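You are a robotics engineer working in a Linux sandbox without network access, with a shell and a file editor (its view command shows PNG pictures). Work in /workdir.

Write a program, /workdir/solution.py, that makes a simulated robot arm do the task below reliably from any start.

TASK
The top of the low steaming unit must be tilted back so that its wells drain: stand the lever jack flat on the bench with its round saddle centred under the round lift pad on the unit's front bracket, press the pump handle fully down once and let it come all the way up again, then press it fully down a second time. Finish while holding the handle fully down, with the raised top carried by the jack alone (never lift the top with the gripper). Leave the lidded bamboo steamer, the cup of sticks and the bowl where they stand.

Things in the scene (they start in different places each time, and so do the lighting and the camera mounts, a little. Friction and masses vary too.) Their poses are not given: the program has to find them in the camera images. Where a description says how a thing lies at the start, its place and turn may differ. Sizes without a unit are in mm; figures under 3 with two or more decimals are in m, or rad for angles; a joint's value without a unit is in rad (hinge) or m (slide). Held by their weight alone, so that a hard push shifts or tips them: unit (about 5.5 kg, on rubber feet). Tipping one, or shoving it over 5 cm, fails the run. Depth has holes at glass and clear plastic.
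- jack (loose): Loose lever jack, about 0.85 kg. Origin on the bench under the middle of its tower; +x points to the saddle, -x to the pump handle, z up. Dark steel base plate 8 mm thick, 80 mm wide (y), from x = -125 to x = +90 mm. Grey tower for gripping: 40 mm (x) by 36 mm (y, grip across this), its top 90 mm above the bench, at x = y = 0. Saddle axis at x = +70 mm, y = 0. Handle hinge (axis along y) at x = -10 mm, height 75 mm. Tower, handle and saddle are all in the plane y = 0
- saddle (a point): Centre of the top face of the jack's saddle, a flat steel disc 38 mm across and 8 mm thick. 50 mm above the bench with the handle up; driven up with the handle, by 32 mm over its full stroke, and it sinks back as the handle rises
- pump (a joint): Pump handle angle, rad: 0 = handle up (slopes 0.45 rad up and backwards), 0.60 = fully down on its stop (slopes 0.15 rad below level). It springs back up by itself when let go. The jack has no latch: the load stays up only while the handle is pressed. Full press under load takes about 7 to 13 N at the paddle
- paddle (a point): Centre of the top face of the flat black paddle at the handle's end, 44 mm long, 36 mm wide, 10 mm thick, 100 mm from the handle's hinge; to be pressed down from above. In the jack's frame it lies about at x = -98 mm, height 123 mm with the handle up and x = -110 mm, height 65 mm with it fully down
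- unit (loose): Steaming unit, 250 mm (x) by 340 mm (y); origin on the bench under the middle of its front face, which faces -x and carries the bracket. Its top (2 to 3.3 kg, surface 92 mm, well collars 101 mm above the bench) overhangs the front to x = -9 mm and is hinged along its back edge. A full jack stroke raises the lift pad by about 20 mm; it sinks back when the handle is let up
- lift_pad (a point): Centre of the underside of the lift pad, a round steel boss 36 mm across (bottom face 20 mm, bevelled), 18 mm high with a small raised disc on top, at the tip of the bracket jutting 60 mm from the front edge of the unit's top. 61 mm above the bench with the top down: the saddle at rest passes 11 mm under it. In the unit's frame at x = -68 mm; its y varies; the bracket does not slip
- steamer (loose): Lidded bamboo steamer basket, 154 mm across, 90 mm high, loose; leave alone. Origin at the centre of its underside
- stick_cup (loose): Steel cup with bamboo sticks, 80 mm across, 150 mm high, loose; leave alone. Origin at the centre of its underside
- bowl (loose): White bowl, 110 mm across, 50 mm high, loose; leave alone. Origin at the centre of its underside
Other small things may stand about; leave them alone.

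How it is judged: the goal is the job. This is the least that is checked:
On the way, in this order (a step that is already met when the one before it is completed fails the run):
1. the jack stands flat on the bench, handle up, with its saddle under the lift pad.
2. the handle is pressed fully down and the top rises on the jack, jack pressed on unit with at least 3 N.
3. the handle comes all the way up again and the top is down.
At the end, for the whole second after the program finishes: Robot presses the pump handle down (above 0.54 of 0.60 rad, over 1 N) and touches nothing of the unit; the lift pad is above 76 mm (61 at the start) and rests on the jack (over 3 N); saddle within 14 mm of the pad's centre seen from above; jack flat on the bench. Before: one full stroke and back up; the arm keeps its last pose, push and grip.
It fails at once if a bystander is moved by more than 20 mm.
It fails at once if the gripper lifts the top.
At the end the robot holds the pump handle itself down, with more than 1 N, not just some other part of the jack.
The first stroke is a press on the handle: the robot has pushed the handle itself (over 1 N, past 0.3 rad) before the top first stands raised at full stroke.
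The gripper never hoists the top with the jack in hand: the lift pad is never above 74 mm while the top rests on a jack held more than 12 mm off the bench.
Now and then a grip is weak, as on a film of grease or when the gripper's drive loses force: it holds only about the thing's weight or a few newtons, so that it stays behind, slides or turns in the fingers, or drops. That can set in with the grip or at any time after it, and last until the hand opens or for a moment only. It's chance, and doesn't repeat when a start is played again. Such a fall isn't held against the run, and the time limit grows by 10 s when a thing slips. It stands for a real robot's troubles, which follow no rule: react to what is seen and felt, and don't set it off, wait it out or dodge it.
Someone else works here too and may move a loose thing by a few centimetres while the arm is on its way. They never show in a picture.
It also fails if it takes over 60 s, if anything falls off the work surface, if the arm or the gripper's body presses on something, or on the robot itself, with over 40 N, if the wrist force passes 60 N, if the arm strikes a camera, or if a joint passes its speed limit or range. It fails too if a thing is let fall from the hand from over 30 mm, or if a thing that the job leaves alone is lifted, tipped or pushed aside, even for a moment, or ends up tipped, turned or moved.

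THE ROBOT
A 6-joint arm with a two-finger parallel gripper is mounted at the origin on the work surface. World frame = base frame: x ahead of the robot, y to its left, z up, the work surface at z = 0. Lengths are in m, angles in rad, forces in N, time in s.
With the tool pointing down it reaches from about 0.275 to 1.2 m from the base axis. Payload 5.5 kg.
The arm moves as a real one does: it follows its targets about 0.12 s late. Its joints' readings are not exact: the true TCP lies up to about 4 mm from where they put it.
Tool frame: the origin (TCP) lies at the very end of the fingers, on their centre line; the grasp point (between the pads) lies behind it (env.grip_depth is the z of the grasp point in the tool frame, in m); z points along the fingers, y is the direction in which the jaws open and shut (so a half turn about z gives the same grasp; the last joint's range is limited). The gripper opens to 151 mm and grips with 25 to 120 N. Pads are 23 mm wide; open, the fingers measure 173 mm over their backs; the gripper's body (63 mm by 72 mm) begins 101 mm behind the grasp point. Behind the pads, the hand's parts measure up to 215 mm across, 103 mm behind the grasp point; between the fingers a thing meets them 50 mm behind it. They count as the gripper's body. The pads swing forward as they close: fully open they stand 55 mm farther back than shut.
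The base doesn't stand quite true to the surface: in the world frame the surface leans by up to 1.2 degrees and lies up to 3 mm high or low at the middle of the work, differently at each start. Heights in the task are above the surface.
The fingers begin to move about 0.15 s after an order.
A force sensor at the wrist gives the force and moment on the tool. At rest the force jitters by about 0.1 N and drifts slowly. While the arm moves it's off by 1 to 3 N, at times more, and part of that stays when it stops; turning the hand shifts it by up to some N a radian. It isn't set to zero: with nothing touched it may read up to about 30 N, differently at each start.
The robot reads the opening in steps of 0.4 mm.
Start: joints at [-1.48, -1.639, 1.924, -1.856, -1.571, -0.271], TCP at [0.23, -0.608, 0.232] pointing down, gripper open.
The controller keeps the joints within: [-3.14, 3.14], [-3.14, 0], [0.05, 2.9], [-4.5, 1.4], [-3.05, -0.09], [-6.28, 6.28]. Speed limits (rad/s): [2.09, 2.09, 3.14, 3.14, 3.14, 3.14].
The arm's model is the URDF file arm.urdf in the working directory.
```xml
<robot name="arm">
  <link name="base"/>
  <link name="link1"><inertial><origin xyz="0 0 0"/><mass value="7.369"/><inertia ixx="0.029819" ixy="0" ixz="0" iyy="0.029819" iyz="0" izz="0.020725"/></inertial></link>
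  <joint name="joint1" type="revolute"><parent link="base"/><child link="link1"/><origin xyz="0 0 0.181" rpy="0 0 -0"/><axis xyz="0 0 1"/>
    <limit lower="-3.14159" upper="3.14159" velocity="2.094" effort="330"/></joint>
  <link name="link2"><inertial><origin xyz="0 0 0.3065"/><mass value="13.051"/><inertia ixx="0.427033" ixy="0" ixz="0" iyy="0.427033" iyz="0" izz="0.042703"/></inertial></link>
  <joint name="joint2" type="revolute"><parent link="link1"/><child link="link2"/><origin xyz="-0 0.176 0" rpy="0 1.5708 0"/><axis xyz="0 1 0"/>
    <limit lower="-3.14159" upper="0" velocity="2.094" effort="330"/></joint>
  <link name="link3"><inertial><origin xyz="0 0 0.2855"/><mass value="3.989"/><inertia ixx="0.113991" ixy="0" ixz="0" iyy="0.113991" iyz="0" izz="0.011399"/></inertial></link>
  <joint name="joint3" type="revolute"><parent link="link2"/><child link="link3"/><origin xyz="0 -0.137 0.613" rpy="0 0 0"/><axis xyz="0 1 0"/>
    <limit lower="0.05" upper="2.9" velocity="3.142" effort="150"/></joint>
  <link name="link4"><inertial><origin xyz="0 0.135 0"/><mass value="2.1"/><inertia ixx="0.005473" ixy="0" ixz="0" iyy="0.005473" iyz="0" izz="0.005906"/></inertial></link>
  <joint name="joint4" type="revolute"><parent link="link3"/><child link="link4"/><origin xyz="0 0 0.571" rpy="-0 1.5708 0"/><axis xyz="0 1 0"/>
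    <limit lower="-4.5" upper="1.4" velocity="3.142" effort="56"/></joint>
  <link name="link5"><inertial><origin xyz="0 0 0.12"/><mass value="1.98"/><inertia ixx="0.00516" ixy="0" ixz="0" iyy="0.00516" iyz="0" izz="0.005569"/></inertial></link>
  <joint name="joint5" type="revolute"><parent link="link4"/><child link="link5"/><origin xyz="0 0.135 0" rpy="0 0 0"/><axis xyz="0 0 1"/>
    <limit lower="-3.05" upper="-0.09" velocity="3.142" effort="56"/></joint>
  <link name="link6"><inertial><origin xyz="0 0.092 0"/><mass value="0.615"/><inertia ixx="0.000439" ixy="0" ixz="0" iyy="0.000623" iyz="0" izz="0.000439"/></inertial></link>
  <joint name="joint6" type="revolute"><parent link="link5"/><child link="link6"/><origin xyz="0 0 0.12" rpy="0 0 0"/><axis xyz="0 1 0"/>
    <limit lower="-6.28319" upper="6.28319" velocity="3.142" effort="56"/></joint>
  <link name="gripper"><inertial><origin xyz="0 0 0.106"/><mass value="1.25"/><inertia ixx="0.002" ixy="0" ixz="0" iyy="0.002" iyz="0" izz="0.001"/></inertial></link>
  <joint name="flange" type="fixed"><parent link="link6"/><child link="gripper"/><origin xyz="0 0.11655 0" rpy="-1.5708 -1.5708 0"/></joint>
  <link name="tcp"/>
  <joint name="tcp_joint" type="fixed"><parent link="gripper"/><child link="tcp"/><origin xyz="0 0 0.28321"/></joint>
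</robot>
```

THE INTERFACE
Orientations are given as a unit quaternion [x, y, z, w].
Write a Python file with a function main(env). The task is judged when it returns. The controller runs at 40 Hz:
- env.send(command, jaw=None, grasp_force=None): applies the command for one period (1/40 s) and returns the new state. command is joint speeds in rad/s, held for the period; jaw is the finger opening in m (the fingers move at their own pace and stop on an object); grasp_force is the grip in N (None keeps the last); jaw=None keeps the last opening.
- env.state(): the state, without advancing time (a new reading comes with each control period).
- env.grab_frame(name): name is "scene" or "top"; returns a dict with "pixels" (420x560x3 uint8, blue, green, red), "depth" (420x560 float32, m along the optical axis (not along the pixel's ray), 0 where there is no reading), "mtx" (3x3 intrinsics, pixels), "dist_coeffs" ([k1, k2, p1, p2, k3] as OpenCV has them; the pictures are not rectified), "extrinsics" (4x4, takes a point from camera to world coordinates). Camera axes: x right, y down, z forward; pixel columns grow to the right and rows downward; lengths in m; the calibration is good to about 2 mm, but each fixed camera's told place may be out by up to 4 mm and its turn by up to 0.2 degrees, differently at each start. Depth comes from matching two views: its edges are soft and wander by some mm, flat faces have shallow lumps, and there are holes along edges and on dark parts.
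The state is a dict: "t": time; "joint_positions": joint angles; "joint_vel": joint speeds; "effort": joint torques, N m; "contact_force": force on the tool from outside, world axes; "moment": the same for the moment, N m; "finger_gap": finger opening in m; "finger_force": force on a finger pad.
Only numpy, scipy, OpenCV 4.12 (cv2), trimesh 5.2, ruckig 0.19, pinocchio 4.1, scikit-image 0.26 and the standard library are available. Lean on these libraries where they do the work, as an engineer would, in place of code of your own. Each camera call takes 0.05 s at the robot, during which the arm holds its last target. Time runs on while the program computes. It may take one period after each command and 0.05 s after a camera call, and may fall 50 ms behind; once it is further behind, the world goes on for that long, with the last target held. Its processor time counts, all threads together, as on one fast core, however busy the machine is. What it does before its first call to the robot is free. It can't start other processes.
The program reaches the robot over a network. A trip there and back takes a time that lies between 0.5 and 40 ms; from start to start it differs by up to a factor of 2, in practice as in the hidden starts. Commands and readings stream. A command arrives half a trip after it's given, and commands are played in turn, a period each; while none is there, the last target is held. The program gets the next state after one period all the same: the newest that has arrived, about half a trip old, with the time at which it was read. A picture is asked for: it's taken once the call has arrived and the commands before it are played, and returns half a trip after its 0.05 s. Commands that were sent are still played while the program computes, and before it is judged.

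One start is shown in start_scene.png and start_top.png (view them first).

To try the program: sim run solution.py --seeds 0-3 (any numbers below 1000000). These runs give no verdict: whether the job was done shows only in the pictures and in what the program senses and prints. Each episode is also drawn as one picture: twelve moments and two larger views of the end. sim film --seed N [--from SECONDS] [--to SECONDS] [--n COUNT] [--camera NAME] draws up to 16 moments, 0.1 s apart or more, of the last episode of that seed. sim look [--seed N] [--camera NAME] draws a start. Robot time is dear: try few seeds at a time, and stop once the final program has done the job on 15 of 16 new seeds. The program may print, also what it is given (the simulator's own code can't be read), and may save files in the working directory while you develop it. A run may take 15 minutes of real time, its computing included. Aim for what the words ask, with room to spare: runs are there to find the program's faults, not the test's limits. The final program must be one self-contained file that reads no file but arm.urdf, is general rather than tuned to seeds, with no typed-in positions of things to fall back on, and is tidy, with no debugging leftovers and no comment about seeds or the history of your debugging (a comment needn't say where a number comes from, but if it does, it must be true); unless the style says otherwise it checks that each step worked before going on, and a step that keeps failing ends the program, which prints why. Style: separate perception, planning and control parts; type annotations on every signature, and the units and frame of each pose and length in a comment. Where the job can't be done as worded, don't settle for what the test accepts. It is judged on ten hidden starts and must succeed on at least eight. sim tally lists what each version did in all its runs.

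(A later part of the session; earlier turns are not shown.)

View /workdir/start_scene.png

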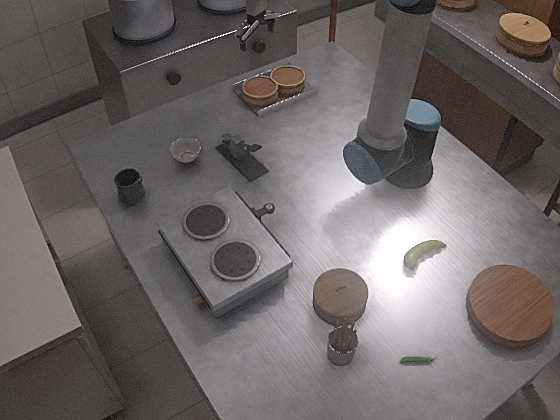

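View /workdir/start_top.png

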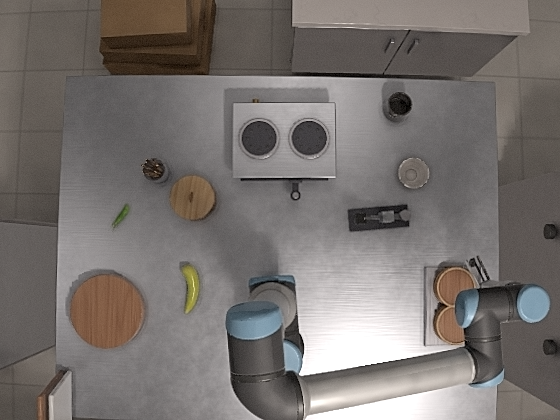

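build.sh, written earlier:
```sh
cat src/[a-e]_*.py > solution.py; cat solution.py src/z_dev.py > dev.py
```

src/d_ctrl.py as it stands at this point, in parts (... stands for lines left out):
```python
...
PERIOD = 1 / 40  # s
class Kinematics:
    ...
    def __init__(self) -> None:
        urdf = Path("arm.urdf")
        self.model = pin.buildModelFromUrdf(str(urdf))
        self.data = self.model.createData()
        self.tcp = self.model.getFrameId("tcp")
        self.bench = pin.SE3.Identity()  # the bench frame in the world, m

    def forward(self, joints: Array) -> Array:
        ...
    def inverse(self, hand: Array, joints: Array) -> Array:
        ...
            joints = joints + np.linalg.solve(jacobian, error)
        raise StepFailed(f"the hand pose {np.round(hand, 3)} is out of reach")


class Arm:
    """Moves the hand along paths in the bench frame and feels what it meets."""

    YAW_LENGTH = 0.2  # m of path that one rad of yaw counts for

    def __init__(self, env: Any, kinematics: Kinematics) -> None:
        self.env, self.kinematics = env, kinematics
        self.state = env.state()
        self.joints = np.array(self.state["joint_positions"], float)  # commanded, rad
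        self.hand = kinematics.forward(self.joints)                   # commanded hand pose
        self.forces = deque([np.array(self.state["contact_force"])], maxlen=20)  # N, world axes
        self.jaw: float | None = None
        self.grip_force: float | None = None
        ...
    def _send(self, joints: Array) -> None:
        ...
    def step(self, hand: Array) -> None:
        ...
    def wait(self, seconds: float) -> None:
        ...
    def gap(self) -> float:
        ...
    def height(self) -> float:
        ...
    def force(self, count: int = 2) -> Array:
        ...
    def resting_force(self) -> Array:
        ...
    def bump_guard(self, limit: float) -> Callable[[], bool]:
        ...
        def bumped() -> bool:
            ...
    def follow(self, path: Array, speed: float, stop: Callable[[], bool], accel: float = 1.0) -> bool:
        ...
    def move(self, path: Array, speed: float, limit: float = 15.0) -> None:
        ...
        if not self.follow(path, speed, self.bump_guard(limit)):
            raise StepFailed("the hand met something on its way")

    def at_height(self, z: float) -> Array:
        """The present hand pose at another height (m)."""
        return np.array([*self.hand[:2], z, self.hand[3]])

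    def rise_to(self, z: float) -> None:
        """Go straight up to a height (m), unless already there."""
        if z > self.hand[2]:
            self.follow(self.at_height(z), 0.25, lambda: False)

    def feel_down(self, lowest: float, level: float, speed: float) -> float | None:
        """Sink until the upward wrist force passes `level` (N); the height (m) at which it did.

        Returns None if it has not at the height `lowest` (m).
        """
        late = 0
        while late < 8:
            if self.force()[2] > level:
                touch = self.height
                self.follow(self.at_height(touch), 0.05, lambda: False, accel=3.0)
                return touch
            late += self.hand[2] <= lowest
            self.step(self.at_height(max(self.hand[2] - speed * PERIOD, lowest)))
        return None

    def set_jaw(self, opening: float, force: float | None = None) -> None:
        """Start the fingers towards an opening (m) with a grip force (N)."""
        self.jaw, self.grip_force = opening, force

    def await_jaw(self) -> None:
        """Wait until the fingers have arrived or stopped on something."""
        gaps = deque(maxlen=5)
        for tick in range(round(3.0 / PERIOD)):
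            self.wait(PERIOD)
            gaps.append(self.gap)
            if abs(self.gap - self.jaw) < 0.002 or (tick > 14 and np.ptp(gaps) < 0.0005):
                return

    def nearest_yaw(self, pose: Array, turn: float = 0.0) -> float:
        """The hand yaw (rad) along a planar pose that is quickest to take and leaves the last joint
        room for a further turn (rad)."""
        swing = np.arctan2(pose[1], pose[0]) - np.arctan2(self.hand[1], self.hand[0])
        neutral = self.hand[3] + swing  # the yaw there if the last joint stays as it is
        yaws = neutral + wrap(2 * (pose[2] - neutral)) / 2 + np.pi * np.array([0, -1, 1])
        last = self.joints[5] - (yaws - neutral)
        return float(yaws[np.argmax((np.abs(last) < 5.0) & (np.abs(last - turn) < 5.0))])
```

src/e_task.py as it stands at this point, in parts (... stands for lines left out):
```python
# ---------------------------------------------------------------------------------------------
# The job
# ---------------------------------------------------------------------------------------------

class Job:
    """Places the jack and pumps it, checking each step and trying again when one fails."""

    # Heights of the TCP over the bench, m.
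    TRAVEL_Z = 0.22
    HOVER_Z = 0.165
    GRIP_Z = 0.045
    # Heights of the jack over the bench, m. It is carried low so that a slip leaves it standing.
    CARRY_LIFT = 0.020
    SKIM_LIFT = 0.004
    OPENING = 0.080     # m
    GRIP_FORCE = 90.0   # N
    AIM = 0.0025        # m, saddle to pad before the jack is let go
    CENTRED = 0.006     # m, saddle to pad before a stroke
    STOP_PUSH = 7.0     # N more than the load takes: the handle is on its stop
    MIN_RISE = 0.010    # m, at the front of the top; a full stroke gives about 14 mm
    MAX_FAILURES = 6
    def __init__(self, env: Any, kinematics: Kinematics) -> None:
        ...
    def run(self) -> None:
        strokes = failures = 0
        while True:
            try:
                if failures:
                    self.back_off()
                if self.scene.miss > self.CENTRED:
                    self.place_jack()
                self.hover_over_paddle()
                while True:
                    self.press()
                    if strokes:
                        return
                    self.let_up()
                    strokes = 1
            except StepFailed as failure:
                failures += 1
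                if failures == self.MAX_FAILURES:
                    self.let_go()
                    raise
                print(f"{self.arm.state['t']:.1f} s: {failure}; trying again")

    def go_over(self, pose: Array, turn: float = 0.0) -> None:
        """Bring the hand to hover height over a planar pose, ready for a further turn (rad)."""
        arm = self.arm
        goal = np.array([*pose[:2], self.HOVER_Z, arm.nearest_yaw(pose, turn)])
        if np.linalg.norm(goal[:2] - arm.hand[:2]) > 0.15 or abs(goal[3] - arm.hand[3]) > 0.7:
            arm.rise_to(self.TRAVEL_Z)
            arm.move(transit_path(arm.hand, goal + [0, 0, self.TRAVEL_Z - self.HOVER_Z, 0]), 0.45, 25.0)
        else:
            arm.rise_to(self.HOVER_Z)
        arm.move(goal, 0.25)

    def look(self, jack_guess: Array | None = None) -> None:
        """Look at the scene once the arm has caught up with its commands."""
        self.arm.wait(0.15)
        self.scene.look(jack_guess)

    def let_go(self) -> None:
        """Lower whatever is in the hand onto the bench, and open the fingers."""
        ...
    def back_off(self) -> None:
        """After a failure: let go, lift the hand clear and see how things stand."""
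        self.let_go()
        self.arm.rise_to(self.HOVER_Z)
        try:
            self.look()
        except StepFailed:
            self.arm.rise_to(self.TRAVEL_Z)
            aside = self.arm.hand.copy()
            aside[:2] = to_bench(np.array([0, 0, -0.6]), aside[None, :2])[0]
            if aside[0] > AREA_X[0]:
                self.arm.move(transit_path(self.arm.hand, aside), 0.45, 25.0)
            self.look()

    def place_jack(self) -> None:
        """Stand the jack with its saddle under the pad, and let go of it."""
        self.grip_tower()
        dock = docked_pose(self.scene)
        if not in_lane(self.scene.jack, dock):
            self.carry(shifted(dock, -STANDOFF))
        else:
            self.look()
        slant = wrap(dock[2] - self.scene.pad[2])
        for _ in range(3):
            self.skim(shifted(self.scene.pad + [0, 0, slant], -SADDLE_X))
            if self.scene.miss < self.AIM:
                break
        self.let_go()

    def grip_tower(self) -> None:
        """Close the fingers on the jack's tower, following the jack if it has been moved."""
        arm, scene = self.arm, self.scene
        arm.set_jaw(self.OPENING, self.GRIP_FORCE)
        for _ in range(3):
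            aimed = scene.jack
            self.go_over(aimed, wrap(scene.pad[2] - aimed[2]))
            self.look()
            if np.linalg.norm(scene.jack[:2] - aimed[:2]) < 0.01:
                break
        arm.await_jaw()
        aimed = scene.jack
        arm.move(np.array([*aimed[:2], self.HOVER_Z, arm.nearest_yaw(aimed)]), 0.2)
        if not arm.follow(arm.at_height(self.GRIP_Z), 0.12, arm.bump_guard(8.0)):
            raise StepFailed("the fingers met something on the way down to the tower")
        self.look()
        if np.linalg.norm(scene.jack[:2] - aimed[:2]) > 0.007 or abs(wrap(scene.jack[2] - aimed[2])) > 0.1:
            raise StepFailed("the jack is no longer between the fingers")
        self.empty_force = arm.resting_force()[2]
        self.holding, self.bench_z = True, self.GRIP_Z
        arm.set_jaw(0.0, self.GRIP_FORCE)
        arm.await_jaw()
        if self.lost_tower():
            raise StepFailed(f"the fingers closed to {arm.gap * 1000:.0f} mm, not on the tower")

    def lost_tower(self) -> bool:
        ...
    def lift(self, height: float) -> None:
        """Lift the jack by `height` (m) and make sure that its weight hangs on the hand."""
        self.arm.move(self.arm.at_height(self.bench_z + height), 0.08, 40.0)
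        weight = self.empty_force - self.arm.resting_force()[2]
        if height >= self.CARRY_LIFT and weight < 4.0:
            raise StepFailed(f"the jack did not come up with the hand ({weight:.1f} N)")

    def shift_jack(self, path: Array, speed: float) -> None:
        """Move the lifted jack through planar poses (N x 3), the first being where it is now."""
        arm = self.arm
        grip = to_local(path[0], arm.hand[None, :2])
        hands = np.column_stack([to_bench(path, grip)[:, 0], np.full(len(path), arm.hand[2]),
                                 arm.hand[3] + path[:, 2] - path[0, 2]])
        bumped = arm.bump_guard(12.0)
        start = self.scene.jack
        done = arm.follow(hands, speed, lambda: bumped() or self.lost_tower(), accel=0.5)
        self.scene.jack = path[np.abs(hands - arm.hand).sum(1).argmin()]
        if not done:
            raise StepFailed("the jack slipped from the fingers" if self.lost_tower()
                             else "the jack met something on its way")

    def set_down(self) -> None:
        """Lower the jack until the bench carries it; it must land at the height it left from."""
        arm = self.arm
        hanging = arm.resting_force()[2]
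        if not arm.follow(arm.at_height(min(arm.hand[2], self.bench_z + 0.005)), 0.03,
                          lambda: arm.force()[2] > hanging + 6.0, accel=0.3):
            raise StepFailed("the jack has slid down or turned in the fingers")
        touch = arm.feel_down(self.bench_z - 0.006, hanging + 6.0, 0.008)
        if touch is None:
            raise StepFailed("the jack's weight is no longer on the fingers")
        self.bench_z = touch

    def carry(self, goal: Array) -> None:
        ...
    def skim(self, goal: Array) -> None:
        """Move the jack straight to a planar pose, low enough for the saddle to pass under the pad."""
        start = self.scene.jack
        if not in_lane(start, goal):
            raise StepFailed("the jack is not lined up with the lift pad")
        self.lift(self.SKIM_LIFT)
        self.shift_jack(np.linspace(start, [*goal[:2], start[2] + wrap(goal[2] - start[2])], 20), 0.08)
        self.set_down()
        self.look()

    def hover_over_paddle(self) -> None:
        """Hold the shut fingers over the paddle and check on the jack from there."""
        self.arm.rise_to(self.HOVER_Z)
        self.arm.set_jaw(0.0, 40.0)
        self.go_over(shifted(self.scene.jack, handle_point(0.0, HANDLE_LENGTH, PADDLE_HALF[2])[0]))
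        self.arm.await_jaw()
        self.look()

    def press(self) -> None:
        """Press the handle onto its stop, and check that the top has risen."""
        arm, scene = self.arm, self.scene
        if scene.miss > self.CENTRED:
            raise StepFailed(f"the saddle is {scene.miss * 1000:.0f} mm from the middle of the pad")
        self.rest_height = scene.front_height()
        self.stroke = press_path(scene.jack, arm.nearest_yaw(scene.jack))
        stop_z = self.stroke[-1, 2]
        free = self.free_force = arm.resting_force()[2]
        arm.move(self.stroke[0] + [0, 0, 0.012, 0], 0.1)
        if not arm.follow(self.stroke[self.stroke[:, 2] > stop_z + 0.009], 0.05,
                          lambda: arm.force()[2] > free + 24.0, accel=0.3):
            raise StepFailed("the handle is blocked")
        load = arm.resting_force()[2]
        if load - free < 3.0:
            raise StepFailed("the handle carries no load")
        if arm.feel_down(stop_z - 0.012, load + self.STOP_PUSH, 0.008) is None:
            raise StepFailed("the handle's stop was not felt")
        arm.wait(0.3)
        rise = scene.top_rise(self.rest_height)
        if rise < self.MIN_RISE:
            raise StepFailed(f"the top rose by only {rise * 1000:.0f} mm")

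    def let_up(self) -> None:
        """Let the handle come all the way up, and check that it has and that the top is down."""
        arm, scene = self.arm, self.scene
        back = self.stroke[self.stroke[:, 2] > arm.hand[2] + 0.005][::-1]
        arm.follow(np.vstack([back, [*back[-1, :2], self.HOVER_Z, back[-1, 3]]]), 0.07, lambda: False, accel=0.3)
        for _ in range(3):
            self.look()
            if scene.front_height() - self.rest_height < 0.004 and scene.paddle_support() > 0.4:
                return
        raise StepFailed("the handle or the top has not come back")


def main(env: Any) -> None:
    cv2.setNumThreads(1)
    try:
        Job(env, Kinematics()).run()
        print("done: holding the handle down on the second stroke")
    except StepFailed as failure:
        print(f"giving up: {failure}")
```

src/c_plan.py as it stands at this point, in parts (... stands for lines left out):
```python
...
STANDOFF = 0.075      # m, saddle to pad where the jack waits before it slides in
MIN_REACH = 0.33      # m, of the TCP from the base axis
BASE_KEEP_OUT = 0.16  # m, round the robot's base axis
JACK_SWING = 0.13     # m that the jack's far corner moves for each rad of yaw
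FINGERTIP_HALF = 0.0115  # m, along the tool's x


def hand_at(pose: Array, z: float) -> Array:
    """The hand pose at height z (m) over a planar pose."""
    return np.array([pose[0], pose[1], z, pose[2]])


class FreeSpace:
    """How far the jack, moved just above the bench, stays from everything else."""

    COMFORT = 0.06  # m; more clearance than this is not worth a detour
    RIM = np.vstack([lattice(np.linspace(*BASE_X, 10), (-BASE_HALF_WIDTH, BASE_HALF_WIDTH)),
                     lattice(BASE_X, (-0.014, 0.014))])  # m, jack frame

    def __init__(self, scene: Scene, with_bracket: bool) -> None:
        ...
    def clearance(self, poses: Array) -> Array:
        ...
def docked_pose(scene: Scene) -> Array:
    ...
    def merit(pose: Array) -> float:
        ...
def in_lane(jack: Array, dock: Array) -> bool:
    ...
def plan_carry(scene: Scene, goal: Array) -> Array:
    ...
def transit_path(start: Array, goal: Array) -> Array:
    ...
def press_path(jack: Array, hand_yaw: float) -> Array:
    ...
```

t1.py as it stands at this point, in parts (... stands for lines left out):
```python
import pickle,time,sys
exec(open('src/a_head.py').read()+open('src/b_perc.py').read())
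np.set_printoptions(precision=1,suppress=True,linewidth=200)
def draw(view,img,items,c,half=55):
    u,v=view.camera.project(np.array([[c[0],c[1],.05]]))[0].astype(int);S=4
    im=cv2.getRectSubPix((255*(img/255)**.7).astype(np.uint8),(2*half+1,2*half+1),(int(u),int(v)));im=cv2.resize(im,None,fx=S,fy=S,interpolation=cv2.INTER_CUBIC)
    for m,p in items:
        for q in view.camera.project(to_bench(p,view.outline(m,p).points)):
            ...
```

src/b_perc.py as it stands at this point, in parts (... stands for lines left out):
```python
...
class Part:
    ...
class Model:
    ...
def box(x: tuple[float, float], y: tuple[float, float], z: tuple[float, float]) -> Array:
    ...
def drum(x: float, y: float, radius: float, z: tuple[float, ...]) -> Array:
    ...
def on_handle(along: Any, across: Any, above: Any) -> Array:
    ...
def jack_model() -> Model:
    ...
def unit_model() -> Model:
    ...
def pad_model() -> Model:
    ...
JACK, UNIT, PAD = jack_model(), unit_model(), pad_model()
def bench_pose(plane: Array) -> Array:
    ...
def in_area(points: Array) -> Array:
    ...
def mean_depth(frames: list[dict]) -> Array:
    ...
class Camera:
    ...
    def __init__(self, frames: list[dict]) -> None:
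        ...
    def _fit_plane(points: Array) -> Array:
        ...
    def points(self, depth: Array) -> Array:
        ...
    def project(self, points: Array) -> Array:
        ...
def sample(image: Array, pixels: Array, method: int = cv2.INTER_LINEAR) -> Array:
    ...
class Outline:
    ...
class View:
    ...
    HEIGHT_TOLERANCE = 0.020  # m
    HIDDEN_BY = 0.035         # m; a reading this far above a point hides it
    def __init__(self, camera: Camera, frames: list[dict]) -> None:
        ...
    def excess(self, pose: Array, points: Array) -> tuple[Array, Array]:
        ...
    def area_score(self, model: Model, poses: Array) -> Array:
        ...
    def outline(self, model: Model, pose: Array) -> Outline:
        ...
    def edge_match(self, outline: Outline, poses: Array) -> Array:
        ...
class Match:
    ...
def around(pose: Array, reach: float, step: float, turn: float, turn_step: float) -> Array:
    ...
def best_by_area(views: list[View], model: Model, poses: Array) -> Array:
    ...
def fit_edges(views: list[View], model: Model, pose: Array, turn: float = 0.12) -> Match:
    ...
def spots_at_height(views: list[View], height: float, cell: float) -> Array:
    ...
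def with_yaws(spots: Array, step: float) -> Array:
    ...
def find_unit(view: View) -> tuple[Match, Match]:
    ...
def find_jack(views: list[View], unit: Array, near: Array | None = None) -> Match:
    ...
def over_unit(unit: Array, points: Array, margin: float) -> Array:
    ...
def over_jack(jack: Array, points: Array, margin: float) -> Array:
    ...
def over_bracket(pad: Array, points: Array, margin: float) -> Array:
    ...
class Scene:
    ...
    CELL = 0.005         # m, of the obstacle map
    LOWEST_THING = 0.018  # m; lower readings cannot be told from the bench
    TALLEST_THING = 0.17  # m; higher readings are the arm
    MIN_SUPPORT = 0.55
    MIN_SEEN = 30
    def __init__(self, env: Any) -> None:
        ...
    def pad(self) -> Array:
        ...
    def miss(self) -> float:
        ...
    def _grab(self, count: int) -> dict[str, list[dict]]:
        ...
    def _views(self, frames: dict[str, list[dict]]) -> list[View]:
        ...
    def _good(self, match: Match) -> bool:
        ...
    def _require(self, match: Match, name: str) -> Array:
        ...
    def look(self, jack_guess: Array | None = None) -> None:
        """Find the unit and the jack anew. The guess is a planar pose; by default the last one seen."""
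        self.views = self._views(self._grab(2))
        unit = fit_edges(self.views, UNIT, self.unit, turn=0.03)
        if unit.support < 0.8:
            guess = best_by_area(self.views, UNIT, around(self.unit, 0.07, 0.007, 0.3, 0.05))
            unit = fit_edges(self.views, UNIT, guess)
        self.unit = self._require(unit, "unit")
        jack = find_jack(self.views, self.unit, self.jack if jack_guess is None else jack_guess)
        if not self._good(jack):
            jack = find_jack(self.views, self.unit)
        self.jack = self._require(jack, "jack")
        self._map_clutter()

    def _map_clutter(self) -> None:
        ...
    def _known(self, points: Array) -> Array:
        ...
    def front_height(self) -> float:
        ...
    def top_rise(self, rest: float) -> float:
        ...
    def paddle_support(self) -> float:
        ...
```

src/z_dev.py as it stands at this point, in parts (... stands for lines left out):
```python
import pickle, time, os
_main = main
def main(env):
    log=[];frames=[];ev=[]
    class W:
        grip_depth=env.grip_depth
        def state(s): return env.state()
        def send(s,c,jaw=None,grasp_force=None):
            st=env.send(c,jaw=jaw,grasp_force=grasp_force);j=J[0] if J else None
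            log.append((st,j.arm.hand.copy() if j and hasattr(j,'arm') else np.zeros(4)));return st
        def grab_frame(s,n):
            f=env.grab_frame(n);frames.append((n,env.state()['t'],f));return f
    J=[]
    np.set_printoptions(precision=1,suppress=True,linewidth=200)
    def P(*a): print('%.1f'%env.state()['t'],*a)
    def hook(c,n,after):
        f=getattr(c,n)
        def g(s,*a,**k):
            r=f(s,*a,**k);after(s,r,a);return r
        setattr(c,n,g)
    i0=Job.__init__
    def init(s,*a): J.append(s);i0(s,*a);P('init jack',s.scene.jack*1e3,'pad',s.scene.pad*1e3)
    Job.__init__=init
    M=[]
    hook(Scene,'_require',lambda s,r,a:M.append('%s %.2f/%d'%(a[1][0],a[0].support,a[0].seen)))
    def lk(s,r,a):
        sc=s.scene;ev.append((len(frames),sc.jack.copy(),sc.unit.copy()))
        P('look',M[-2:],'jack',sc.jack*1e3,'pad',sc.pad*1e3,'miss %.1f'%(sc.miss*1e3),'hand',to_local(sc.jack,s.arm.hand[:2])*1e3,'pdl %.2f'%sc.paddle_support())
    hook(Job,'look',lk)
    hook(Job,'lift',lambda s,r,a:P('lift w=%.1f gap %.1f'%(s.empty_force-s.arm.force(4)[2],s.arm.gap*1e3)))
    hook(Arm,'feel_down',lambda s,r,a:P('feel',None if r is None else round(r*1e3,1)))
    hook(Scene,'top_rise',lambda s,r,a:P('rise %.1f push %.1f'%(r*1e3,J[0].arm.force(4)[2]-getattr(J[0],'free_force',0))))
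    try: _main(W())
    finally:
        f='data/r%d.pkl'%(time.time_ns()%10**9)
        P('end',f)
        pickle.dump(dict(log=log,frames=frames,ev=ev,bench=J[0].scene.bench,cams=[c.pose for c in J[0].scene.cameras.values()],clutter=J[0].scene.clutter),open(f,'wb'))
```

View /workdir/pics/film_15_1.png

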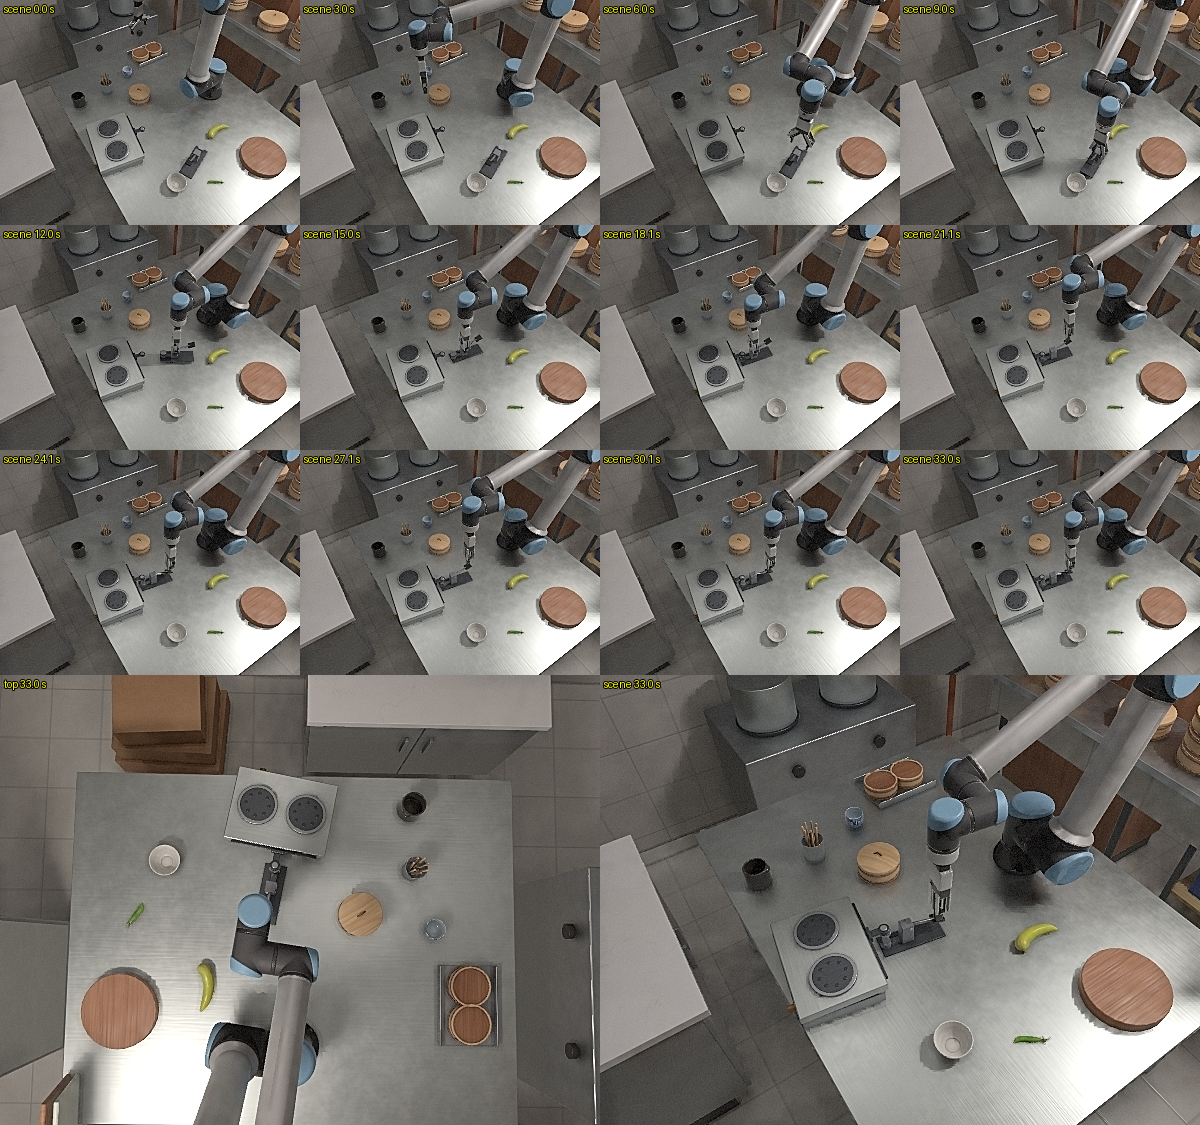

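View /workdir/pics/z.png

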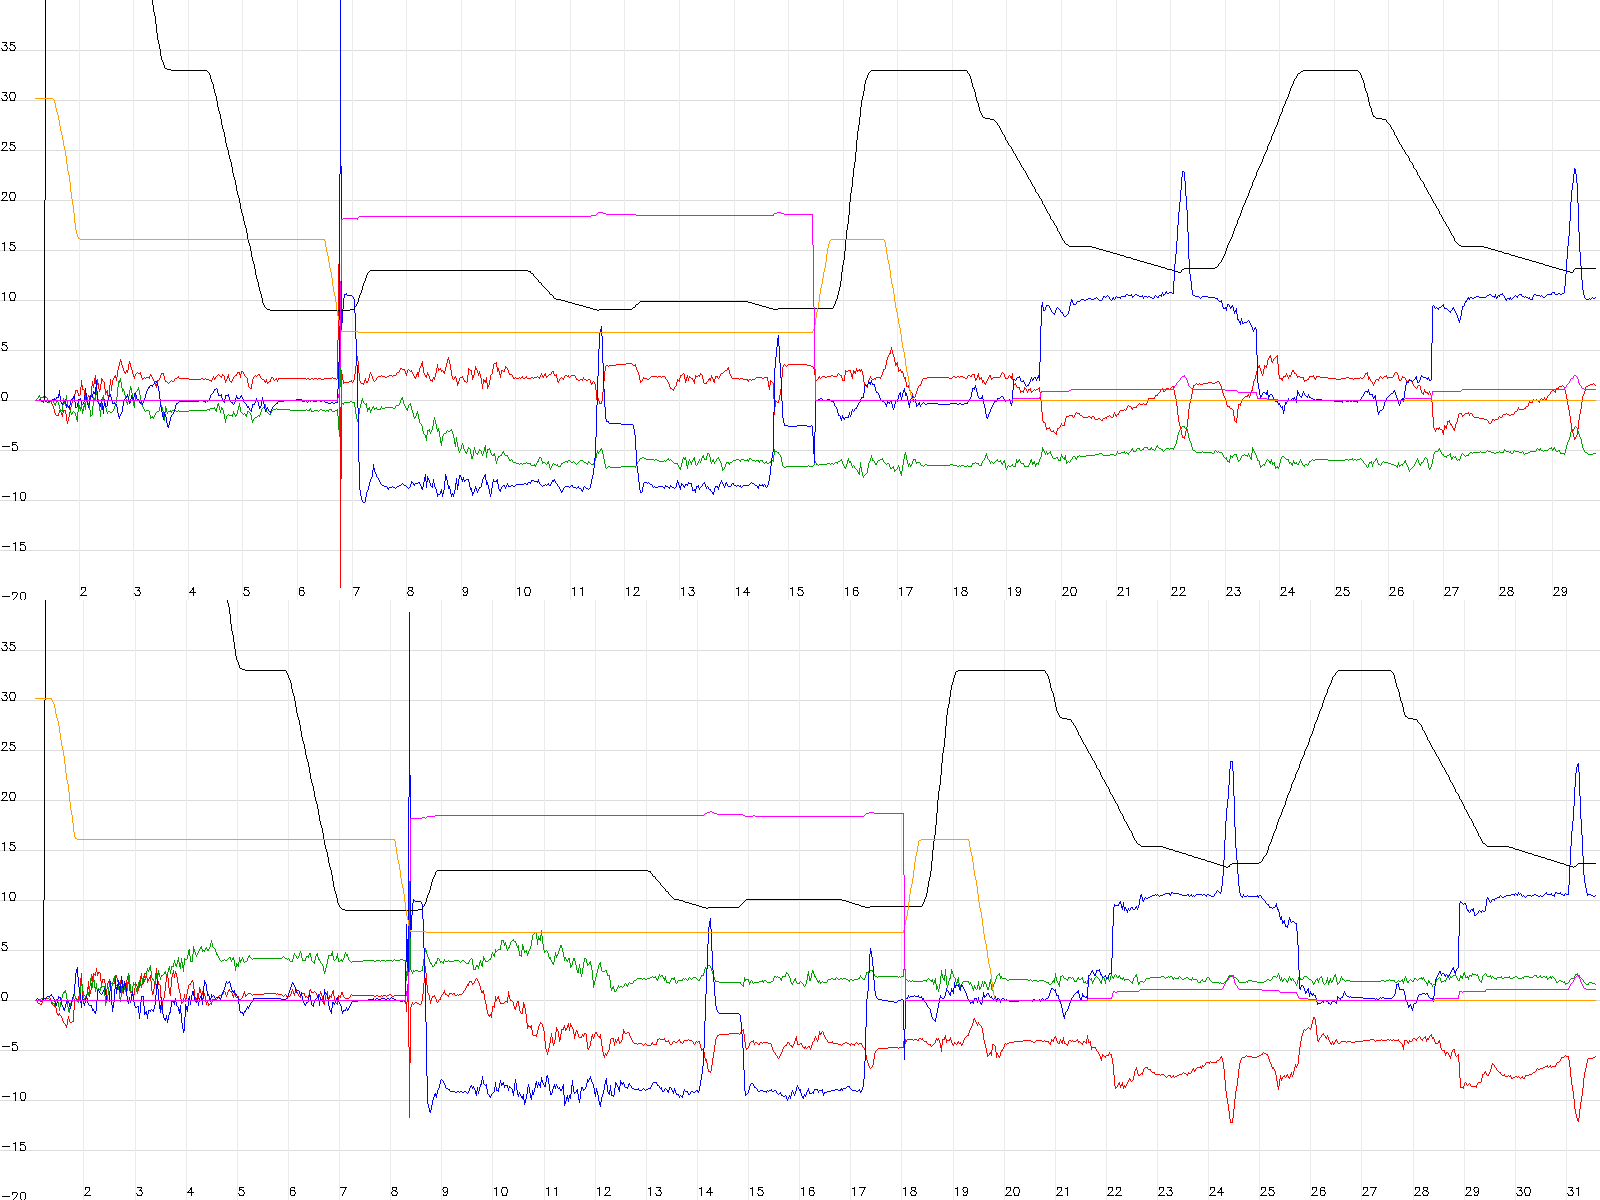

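```bash
cd /workdir; python3 - <<'E'
p='src/d_ctrl.py';s=open(p).read()
s=s.replace('''        urdf = Path("arm.urdf")
        self.model = pin.buildModelFromUrdf(str(urdf))
''','''        self.model = pin.buildModelFromUrdf("arm.urdf")
''')
s=s.replace('''                self.follow(self.at_height(touch), 0.05, lambda: False, accel=3.0)
''','''                if not late:
                    self.step(self.at_height(self.hand[2] + speed * self.UNWIND))
''')
s=s.replace('''counts for

''','''counts for
    UNWIND = 0.09     # s of sinking taken back after a touch, as the arm lags behind its commands

''')
s=s.replace('''    def rise_to(self, z: float) -> None:
        """Go straight up to a height (m), unless already there."""
        if z > self.hand[2]:
            self.follow(self.at_height(z), 0.25, lambda: False)
''','''    def rise_to(self, z: float) -> None:
        """Go straight up to a height (m), unless already there."""
        if z > self.hand[2]:
            self.move(self.at_height(z), 0.25, 25.0)
''')
s=s.replace('''    def await_jaw(self) -> None:
        """Wait until the fingers have arrived or stopped on something."""
        gaps = deque(maxlen=5)
        for tick in range(round(3.0 / PERIOD)):
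            self.wait(PERIOD)
            gaps.append(self.gap)
            if abs(self.gap - self.jaw) < 0.002 or (tick > 14 and np.ptp(gaps) < 0.0005):
                return
''','''    def await_jaw(self) -> None:
        """Wait until the fingers have arrived or stopped on something."""
        gaps = deque(maxlen=5)
        for tick in range(round(3.0 / PERIOD)):
            if abs(self.gap - self.jaw) < 0.002 or (tick > 12 and np.ptp(gaps) < 0.0005):
                return
            self.wait(PERIOD)
            gaps.append(self.gap)

    def close_on(self, width: float, force: float) -> None:
        """Close the fingers gently on a thing `width` (m) wide, then grip it with `force` (N)."""
        for opening in np.arange(width + 0.020, width - 0.006, -0.045 * PERIOD):
            self.set_jaw(opening, force)
            self.wait(PERIOD)
        self.set_jaw(0.0, force)
        self.await_jaw()
''')
open(p,'w').write(s)
E
sed -i '/^from pathlib/d' src/a_head.py
cat > src/e_task.py <<'E'
# ---------------------------------------------------------------------------------------------
# The job
# ---------------------------------------------------------------------------------------------

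class Job:
    """Places the jack and pumps it, checking each step and trying again when one fails."""

    # Heights of the TCP over the bench, m.
    TRAVEL_Z = 0.22
    HOVER_Z = 0.17
    GRIP_Z = 0.045
    # Heights of the jack over the bench, m.
    CARRY_LIFT = 0.020  # low, so that the jack lands on its plate if it slips
    SKIM_LIFT = 0.004   # the saddle passes under the pad

    OPENING = 0.072    # m
    GRIP_FORCE = 90.0  # N
    MIN_WEIGHT = 4.0   # N on the wrist with the jack hanging from it
    TOUCH = 6.0        # N of extra upward force: the jack has landed, or the handle is on its stop
    AIM = 0.0025       # m, saddle to pad before the jack is let go
    CENTRED = 0.006    # m, saddle to pad before a stroke
    MIN_RISE = 0.010   # m at the front of the top; a full stroke gives about 14 mm
    MAX_FAILURES = 6

    def __init__(self, env: Any, kinematics: Kinematics) -> None:
        self.scene = Scene(env)
        kinematics.bench = pin.SE3(self.scene.bench)
        self.arm = Arm(env, kinematics)
        self.offset = np.zeros(3)    # add to a planar pose from the cameras to get the arm's for it
        self.holding = False
        self.landed_z = self.GRIP_Z  # m, TCP height at which the held jack stands on the bench
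        self.empty_force = 0.0       # N, upward wrist reading with nothing in or under the hand
        self.stroke: Array | None = None  # hand poses of the press, while the handle may be down
        self.rest_height = 0.0       # m, Scene.front_height with the top down

    def run(self) -> None:
        """Do the whole job; raises StepFailed if steps keep failing."""
        first_stroke_done = False
        for failures in range(self.MAX_FAILURES):
            try:
                if failures:
                    self.back_off()
                if self.scene.miss > self.CENTRED:
                    self.place_jack()
                self.hover_over_paddle()
                if not first_stroke_done:
                    self.press()
                    self.let_up()
                    first_stroke_done = True
                self.press()
                return
            except StepFailed as failure:
                print(f"{self.arm.state['t']:.1f} s: {failure}")
        self.let_go()
        raise StepFailed(f"{self.MAX_FAILURES} attempts failed")

    # Getting about and recovering

    def look(self) -> None:
        """Look at the scene once the arm has caught up with its commands."""
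        self.arm.wait(0.15)
        self.scene.look()

    def go_over(self, seen: Array, turn: float = 0.0) -> None:
        """Bring the hand to hover height over a planar pose, ready for a further turn (rad)."""
        arm, pose = self.arm, seen + self.offset
        goal = np.array([*pose[:2], self.HOVER_Z, arm.nearest_yaw(pose, turn)])
        if np.linalg.norm(goal[:2] - arm.hand[:2]) > 0.15 or abs(goal[3] - arm.hand[3]) > 0.7:
            arm.rise_to(self.TRAVEL_Z)
            arm.move(transit_path(arm.hand, np.array([*goal[:2], self.TRAVEL_Z, goal[3]])), 0.5, 25.0)
        else:
            arm.rise_to(self.HOVER_Z)
        arm.move(goal, 0.25)

    def let_go(self) -> None:
        """Ease off the handle, or lower whatever is in the hand onto the bench and open the fingers."""
        arm = self.arm
        if self.stroke is not None:
            back = self.stroke[self.stroke[:, 2] > arm.hand[2] + 0.005][::-1]
            above = np.array([*self.stroke[0, :2], self.HOVER_Z, self.stroke[0, 3]])
            arm.follow(np.vstack([back, above]), 0.08, lambda: False, accel=0.3)
            self.stroke = None
        if self.holding:
            if arm.hand[2] > self.landed_z + 0.001 and self.weight(arm.resting_force()) > self.MIN_WEIGHT:
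                arm.feel_down(self.landed_z, self.empty_force - 1.5, 0.012)
            arm.set_jaw(self.OPENING)
            arm.await_jaw()
            self.holding = False

    def back_off(self) -> None:
        """After a failure: let go, lift the hand clear and see how things stand."""
        arm = self.arm
        self.let_go()
        arm.rise_to(self.HOVER_Z)
        try:
            self.look()
        except StepFailed:
            # Swing round the base, towards and past the middle, to clear the cameras' view.
            arm.rise_to(self.TRAVEL_Z)
            swing = -np.copysign(0.6, arm.hand[1])
            aside = to_bench(np.array([0, 0, swing]), arm.hand[None, :3])[0]
            arm.move(transit_path(arm.hand, np.append(aside, arm.hand[3] + swing)), 0.5, 25.0)
            self.look()

    # Placing the jack

    def place_jack(self) -> None:
        """Stand the jack with its saddle under the pad, and let go of it."""
        scene = self.scene
        self.grip_tower()
        dock = docked_pose(scene)
        slant = np.array([0, 0, dock[2] - scene.pad[2]])
        if not in_lane(scene.jack, dock):
            self.carry(shifted(dock, -STANDOFF))
        self.look_in_hand()
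        for _ in range(3):
            self.skim(shifted(scene.pad + slant, -SADDLE_X))
            self.look_in_hand()
            if scene.miss < self.AIM:
                break
        self.let_go()

    def grip_tower(self) -> None:
        """Close the fingers on the jack's tower, following the jack if it has been moved."""
        arm, scene = self.arm, self.scene
        arm.set_jaw(self.OPENING, self.GRIP_FORCE)
        for _ in range(3):
            aimed = scene.jack
            self.go_over(aimed, wrap(scene.pad[2] - aimed[2]))
            self.look()
            if same_place(scene.jack, aimed):
                break
        else:
            raise StepFailed("the jack does not stay in one place")
        arm.await_jaw()
        aimed = scene.jack
        self.go_over(aimed, wrap(scene.pad[2] - aimed[2]))
        if not arm.follow(arm.at_height(self.GRIP_Z), 0.10, arm.bump_guard(8.0)):
            raise StepFailed("the fingers met something on the way down to the tower")
        self.empty_force = arm.resting_force()[2]
        scene.look()
        if not same_place(scene.jack, aimed):
            raise StepFailed("the jack has moved from between the fingers")
        self.holding, self.landed_z = True, self.GRIP_Z
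        arm.close_on(2 * TOWER_HALF[1], self.GRIP_FORCE)
        if self.lost_tower():
            raise StepFailed(f"the fingers closed to {arm.gap * 1000:.0f} mm, not on the tower")

    def lost_tower(self) -> bool:
        """Whether the fingers' opening is other than the tower's width."""
        return abs(self.arm.gap - 2 * TOWER_HALF[1]) > 0.006

    def weight(self, force: Array) -> float:
        """The load (N) hanging from the hand for a wrist reading (N, world axes)."""
        return float(self.empty_force - force[2])

    def look_in_hand(self) -> None:
        """See where the held jack is. The fingers centre it sideways, which shows the cameras' offset."""
        self.look()
        along, across = to_local(self.scene.jack, self.arm.hand[:2])
        if abs(along) > 0.018 or abs(across) > 0.018:
            raise StepFailed("the jack has slid in the fingers")
        side = shifted(self.scene.jack * [0, 0, 1], 0.0, 1.0)[:2]
        self.offset[:2] += (across - self.offset[:2] @ side) * side

    def carry(self, goal: Array) -> None:
        """Take the jack round the other things to a planar pose."""
        self.move_jack(plan_carry(self.scene, goal), self.CARRY_LIFT, 0.25)

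    def skim(self, goal: Array) -> None:
        """Take the jack straight to a planar pose, low enough for the saddle to pass under the pad."""
        start = self.scene.jack
        if not in_lane(start, goal):
            raise StepFailed("the jack is not lined up with the lift pad")
        end = np.append(goal[:2], start[2] + wrap(goal[2] - start[2]))
        self.move_jack(np.linspace(start, end, 40), self.SKIM_LIFT, 0.08)

    def move_jack(self, path: Array, lift: float, speed: float) -> None:
        """Lift the jack by `lift` (m), take it along planar poses at `speed` (m/s) and set it down."""
        arm = self.arm
        arm.move(arm.at_height(self.landed_z + lift), 0.08, 45.0)
        if self.weight(arm.resting_force()) < self.MIN_WEIGHT:
            raise StepFailed("the jack did not come up with the hand")
        grip = to_local(path[0] + self.offset, arm.hand[None, :2])
        hands = np.column_stack([to_bench(path + self.offset, grip)[:, 0], np.full(len(path), arm.hand[2]),
                                 arm.hand[3] + path[:, 2] - path[0, 2]])
        bumped = arm.bump_guard(12.0)

        def slipped() -> bool:
            return self.lost_tower() or self.weight(arm.force(6)) < self.MIN_WEIGHT

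        arrived = arm.follow(hands, speed, lambda: slipped() or bumped(), accel=0.5)
        self.scene.jack = path[np.abs(hands - arm.hand).sum(1).argmin()]  # where to look for it
        if not arrived:
            raise StepFailed("the jack slipped" if slipped() else "the jack met something on its way")
        self.set_down()

    def set_down(self) -> None:
        """Lower the jack until the bench carries it; it must land at about the height it left from."""
        arm = self.arm
        hanging = arm.resting_force()
        if self.weight(hanging) < self.MIN_WEIGHT:
            raise StepFailed("the jack slipped")
        level = hanging[2] + self.TOUCH
        arm.follow(arm.at_height(min(arm.hand[2], self.landed_z + 0.005)), 0.02,
                   lambda: arm.force()[2] > level, accel=0.3)
        touch = arm.feel_down(self.landed_z - 0.006, level, 0.008)
        if touch is None:
            raise StepFailed("the bench was not felt under the jack")
        early, self.landed_z = touch - self.landed_z, touch
        if early > 0.0035:
            raise StepFailed("the jack has slid down or turned in the fingers")

    # Pumping

    def hover_over_paddle(self) -> None:
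        """Hold the shut fingers over the paddle and check on the jack from there."""
        self.arm.rise_to(self.HOVER_Z)
        self.arm.set_jaw(0.0, 40.0)
        self.go_over(shifted(self.scene.jack, handle_point(0.0, HANDLE_LENGTH, PADDLE_HALF[2])[0]))
        self.arm.await_jaw()
        self.look()

    def press(self) -> None:
        """Press the handle onto its stop and keep it there; check that the top has risen."""
        arm, scene = self.arm, self.scene
        if scene.miss > self.CENTRED:
            raise StepFailed(f"the saddle is {scene.miss * 1000:.0f} mm from the middle of the pad")
        self.rest_height = scene.front_height()
        self.empty_force = arm.force(4)[2]
        self.stroke = press_path(scene.jack + self.offset, arm.nearest_yaw(scene.jack))
        stop_z = self.stroke[-1, 2]
        arm.move(self.stroke[0] + [0, 0, 0.014, 0], 0.1)
        if not arm.follow(self.stroke[self.stroke[:, 2] > stop_z + 0.012], 0.05,
                          lambda: arm.force()[2] > self.empty_force + 22.0, accel=0.3):
            raise StepFailed("the handle is blocked")
        load = arm.resting_force()[2]
        if load - self.empty_force < 4.0:
            raise StepFailed("the handle carries no load")
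        if arm.feel_down(stop_z - 0.012, load + self.TOUCH + 2.0, 0.009) is None:
            raise StepFailed("the handle's stop was not felt")
        if arm.resting_force()[2] < load - 2.0:
            raise StepFailed("the fingers slid off the paddle")
        rise = scene.top_rise(self.rest_height)
        if rise < self.MIN_RISE:
            raise StepFailed(f"the top rose by only {rise * 1000:.0f} mm")

    def let_up(self) -> None:
        """Let the handle come all the way up; check that it has and that the top is down."""
        scene = self.scene
        self.let_go()
        for _ in range(3):
            self.look()
            if scene.front_height() - self.rest_height < 0.004 and scene.paddle_support() > 0.5:
                return
        raise StepFailed("the handle or the top has not come back")


def main(env: Any) -> None:
    cv2.setNumThreads(1)
    try:
        Job(env, Kinematics()).run()
        print("done: holding the handle down on the second stroke")
    except StepFailed as failure:
        print(f"giving up: {failure}")
E
python3 - <<'E'
p='src/c_plan.py';s=open(p).read()
a=s.index("def hand_at");b=s.index("class FreeSpace")
s=s[:a]+'''def same_place(a: Array, b: Array) -> bool:
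    """Whether a grip aimed at one planar pose of the jack also suits the other."""
    return np.linalg.norm(a[:2] - b[:2]) < 0.006 and abs(wrap(a[2] - b[2])) < 0.1


'''+s[b:]
open(p,'w').write(s)
p='src/b_perc.py';s=open(p).read()
s=s.replace('''    def look(self, jack_guess: Array | None = None) -> None:
        """Find the unit and the jack anew. The guess is a planar pose; by default the last one seen."""''','''    def look(self) -> None:
        """Find the unit and the jack anew, first near where they were."""''')
s=s.replace("self.jack if jack_guess is None else jack_guess","self.jack")
open(p,'w').write(s)
p='src/z_dev.py';s=open(p).read()
s=s.replace("""    hook(Job,'lift',lambda s,r,a:P('lift w=%.1f gap %.1f'%(s.empty_force-s.arm.force(4)[2],s.arm.gap*1e3)))\n""","")
s=s.replace("getattr(J[0],'free_force',0)","J[0].empty_force")
s=s.replace("'pad',s.scene.pad*1e3)\n","'pad',s.scene.pad*1e3,'near %.0f'%(1e3*np.linalg.norm(s.scene.cells[s.scene.clutter.ravel()]-s.scene.jack[:2],axis=1).min()))\n")
open(p,'w').write(s)
E
sh build.sh; time sim run dev.py --seeds 2-5
```

```text
seed 2: ran (34.4 s, 1.79 s of it while the program computed)
  peaks (forces smoothed over 0.04 s; joint_speed as a share of its limit): {'wrist_N': 25.44, 'joint_speed': 0.32}; upsets: ['jack was moved 19 mm at 4.9 s']
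  printed:
    1.2 init jack [ 565.3  353.  1975.9] pad [ 632.7   77.  -103.7] near 110
    5.5 look ['u 1.00/290', 'j 0.88/236'] jack [ 581.7  343.7 1977.7] pad [ 632.7   77.  -103.7] miss 340.2 hand [15.  11.3] pdl 0.97
    6.5 look ['u 1.00/290', 'j 0.88/217'] jack [ 582.  344. 1973.] pad [ 632.7   77.  -103.7] miss 340.5 hand [-0.2  0.4] pdl 0.97
    15.1 feel 45.9
    15.6 look ['u 1.00/290', 'j 0.87/211'] jack [ 481.3   94.8 -106.5] pad [ 632.7   77.  -103.7] miss 82.5 hand [ 7.5 -2. ] pdl 1.00
    18.4 feel 46.2
    18.9 look ['u 1.00/290', 'j 0.83/198'] jack [ 562.8   84.6 -101.4] pad [ 632.7   77.  -103.7] miss 0.6 hand [ 7.8 -2.3] pdl 1.00
    21.5 look ['u 1.00/290', 'j 0.84/273'] jack [ 562.1   84.2 -101.8] pad [ 632.7   77.  -103.7] miss 1.0 hand [-97.3  -2. ] pdl 0.97
    25.7 feel 64.9
    26.1 rise 15.0 push 21.9
    28.4 look ['u 1.00/290', 'j 0.84/270'] jack [ 562.4   84.1 -104.3] pad [ 632.7   77.  -103.7] miss 0.7 hand [-98.2  -2.4] pdl 0.97
    32.6 feel 64.9
    33.0 rise 14.4 push 21.4
    done: holding the handle down on the second stroke
    33.0 end data/r129483678.pkl
seed 3: stopped at 34.59 s: the program stopped with an error, or used up its computing time (34.59 s, 1.98 s of it while the program computed)
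  peaks (forces smoothed over 0.04 s; joint_speed as a share of its limit): {'wrist_N': 25.59, 'joint_speed': 0.37}; upsets: ['jack was moved 25 mm at 2.2 s']
  printed:
    Traceback (most recent call last):
      File "/workdir/dev.py", line 1142, in main
        pickle.dump(dict(log=log,frames=frames,ev=ev,bench=J[0].scene.bench,cams=[c.pose for c in J[0].scene.cameras.values()],clutter=J[0].scene.clutter),open(f,'wb'))
        ~~~~~~~~~~~^^^^^^^^^^^^^^^^^^^^^^^^^^^^^^^^^^^^^^^^^^^^^^^^^^^^^^^^^^^^^^^^^^^^^^^^^^^^^^^^^^^^^^^^^^^^^^^^^^^^^^^^^^^^^^^^^^^^^^^^^^^^^^^^^^^^^^^^^^^^^^^^^^^^^
    OSError: [Errno 27] File too large
    1.2 init jack [  528.9  -253.5 -1427.3] pad [ 576.2  -24.2 -256.7] near 205
    3.8 look ['u 1.00/288', 'j 0.85/168'] jack [  516.9  -231.2 -1421.1] pad [ 576.2  -24.2 -256.7] miss 280.5 hand [23.8  8.6] pdl 0.95
    4.8 look ['u 1.00/288', 'j 0.87/151'] jack [  516.9  -231.5 -1422.9] pad [ 576.2  -24.2 -256.7] miss 280.9 hand [-0.3  0. ] pdl 0.90
    11.9 feel 55.0
    11.9 s: the jack has slid down or turned in the fingers
    13.6 look ['u 1.00/288', 'j 0.87/212'] jack [ 434.6   10.6 -259.2] pad [ 576.2  -24.2 -256.7] miss 75.8 hand [1.  2.4] pdl 1.00
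    14.4 look ['u 1.00/288', 'j 0.84/215'] jack [ 434.3   10.4 -261. ] pad [ 576.2  -24.2 -256.7] miss 76.1 hand [0.3 0.2] pdl 1.00
    18.1 look ['u 1.00/288', 'j 0.85/213'] jack [ 434.1    7.7 -265.7] pad [ 576.2  -24.2 -256.7] miss 75.8 hand [-0.5  2.7] pdl 1.00
    20.7 feel 45.9
    21.3 look ['u 1.00/288', 'j 0.80/207'] jack [ 507.8   -6.4 -264.2] pad [ 576.2  -24.2 -256.7] miss 0.9 hand [0.1 2.9] pdl 1.00
    23.8 look ['u 1.00/288', 'j 0.82/274'] jack [ 507.5   -6.1 -253.1] pad [ 576.2  -24.2 -256.7] miss 1.1 hand [-97.4   3.7] pdl 0.97
    27.6 feel 68.0
    28.1 rise 15.2 push 22.0
    30.3 look ['u 1.00/288', 'j 0.83/269'] jack [ 507.8   -6.1 -257.3] pad [ 576.2  -24.2 -256.7] miss 0.7 hand [-98.2   2.4] pdl 1.00
    34.2 feel 68.1
    34.6 rise 14.8 push 20.4
    done: holding the handle down on the second stroke
    34.6 end data/r158089365.pkl
seed 4: stopped at 34.96 s: the program stopped with an error, or used up its computing time (34.96 s, 1.89 s of it while the program computed)
  peaks (forces smoothed over 0.04 s; joint_speed as a share of its limit): {'wrist_N': 23.41, 'joint_speed': 0.34}
  printed:
    Traceback (most recent call last):
      File "/workdir/dev.py", line 1142, in main
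        pickle.dump(dict(log=log,frames=frames,ev=ev,bench=J[0].scene.bench,cams=[c.pose for c in J[0].scene.cameras.values()],clutter=J[0].scene.clutter),open(f,'wb'))
        ~~~~~~~~~~~^^^^^^^^^^^^^^^^^^^^^^^^^^^^^^^^^^^^^^^^^^^^^^^^^^^^^^^^^^^^^^^^^^^^^^^^^^^^^^^^^^^^^^^^^^^^^^^^^^^^^^^^^^^^^^^^^^^^^^^^^^^^^^^^^^^^^^^^^^^^^^^^^^^^^
    OSError: [Errno 27] File too large
    1.5 init jack [ 443.7 -325.7  331.6] pad [579.7 104.7 -39.3] near 137
    4.1 look ['u 1.00/291', 'j 0.85/205'] jack [ 444.  -325.7  334.1] pad [579.7 104.7 -39.3] miss 413.3 hand [-0.3  0.1] pdl 0.69
    11.3 feel 60.5
    11.3 s: the jack has slid down or turned in the fingers
    13.0 look ['u 1.00/291', 'j 0.76/237'] jack [436.8 113.2 -27.9] pad [579.7 104.7 -39.3] miss 73.3 hand [-1.9 -3. ] pdl 0.86
    13.8 look ['u 1.00/291', 'j 0.78/227'] jack [436.8 113.2 -26.1] pad [579.7 104.7 -39.3] miss 73.3 hand [0. 0.] pdl 0.92
    17.6 look ['u 1.00/291', 'j 0.78/218'] jack [437.1 115.8 -21.8] pad [579.7 104.7 -39.3] miss 73.3 hand [-0.3 -2.7] pdl 0.97
    20.2 feel 46.1
    20.8 look ['u 1.00/291', 'j 0.66/219'] jack [ 510.7  120.3 -243.2] pad [579.7 104.7 -39.3] miss 1.7 hand [ 1.  -1.4] pdl 0.97
    23.3 look ['u 1.00/291', 'j 0.75/281'] jack [ 510.1  120.6 -243.2] pad [579.7 104.7 -39.3] miss 2.0 hand [-96.6  -1.6] pdl 0.93
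    27.6 feel 63.9
    28.0 rise 16.0 push 19.7
    30.2 look ['u 1.00/291', 'j 0.76/281'] jack [ 511.1  120.3 -246.1] pad [579.7 104.7 -39.3] miss 1.7 hand [-98.3  -1.6] pdl 0.90
    34.5 feel 63.9
    35.0 rise 14.4 push 20.0
    done: holding the handle down on the second stroke
    35.0 end data/r752440852.pkl
seed 5: ran (32.69 s, 1.65 s of it while the program computed)
  peaks (forces smoothed over 0.04 s; joint_speed as a share of its limit): {'wrist_N': 26.35, 'joint_speed': 0.34}
  printed:
    1.2 init jack [ 545.7 -189.3 3066.1] pad [ 515.9  132.  -259.2] near 262
    4.0 look ['u 1.00/290', 'j 0.87/183'] jack [ 545.7 -189.7 3071.5] pad [ 515.9  132.  -259.2] miss 319.3 hand [ 0.  -0.3] pdl 1.00
    14.2 feel 45.6
    14.8 look ['u 1.00/290', 'j 0.88/239'] jack [ 376.7  168.2 6025.9] pad [ 515.9  132.  -259.2] miss 73.8 hand [-0.9  0.7] pdl 1.00
    17.4 feel 45.8
    18.0 look ['u 1.00/290', 'j 0.84/225'] jack [ 448.2  149.3 6012.2] pad [ 515.9  132.  -259.2] miss 1.5 hand [-1.1  1.4] pdl 1.00
    20.5 look ['u 1.00/290', 'j 0.85/285'] jack [ 447.9  149.6 6012.2] pad [ 515.9  132.  -259.2] miss 1.3 hand [-97.5   1.1] pdl 0.94
    24.3 feel 68.4
    24.8 rise 15.0 push 22.7
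    27.1 look ['u 1.00/290', 'j 0.85/288'] jack [ 448.2  150.  6011.5] pad [ 515.9  132.  -259.2] miss 0.9 hand [-98.1   0.9] pdl 0.94
    30.9 feel 68.4
    31.3 rise 15.0 push 22.4
    done: holding the handle down on the second stroke
    31.3 end data/r47330468.pkl
seed 2 drawn, picture: /workdir/pics/film_19_2.png
seed 3 drawn, picture: /workdir/pics/film_19_3.png
seed 4 drawn, picture: /workdir/pics/film_19_4.png
seed 5 drawn, picture: /workdir/pics/film_19_5.png
4 run

real	3m35.778s
user	0m0.066s
sys	0m0.024s
```

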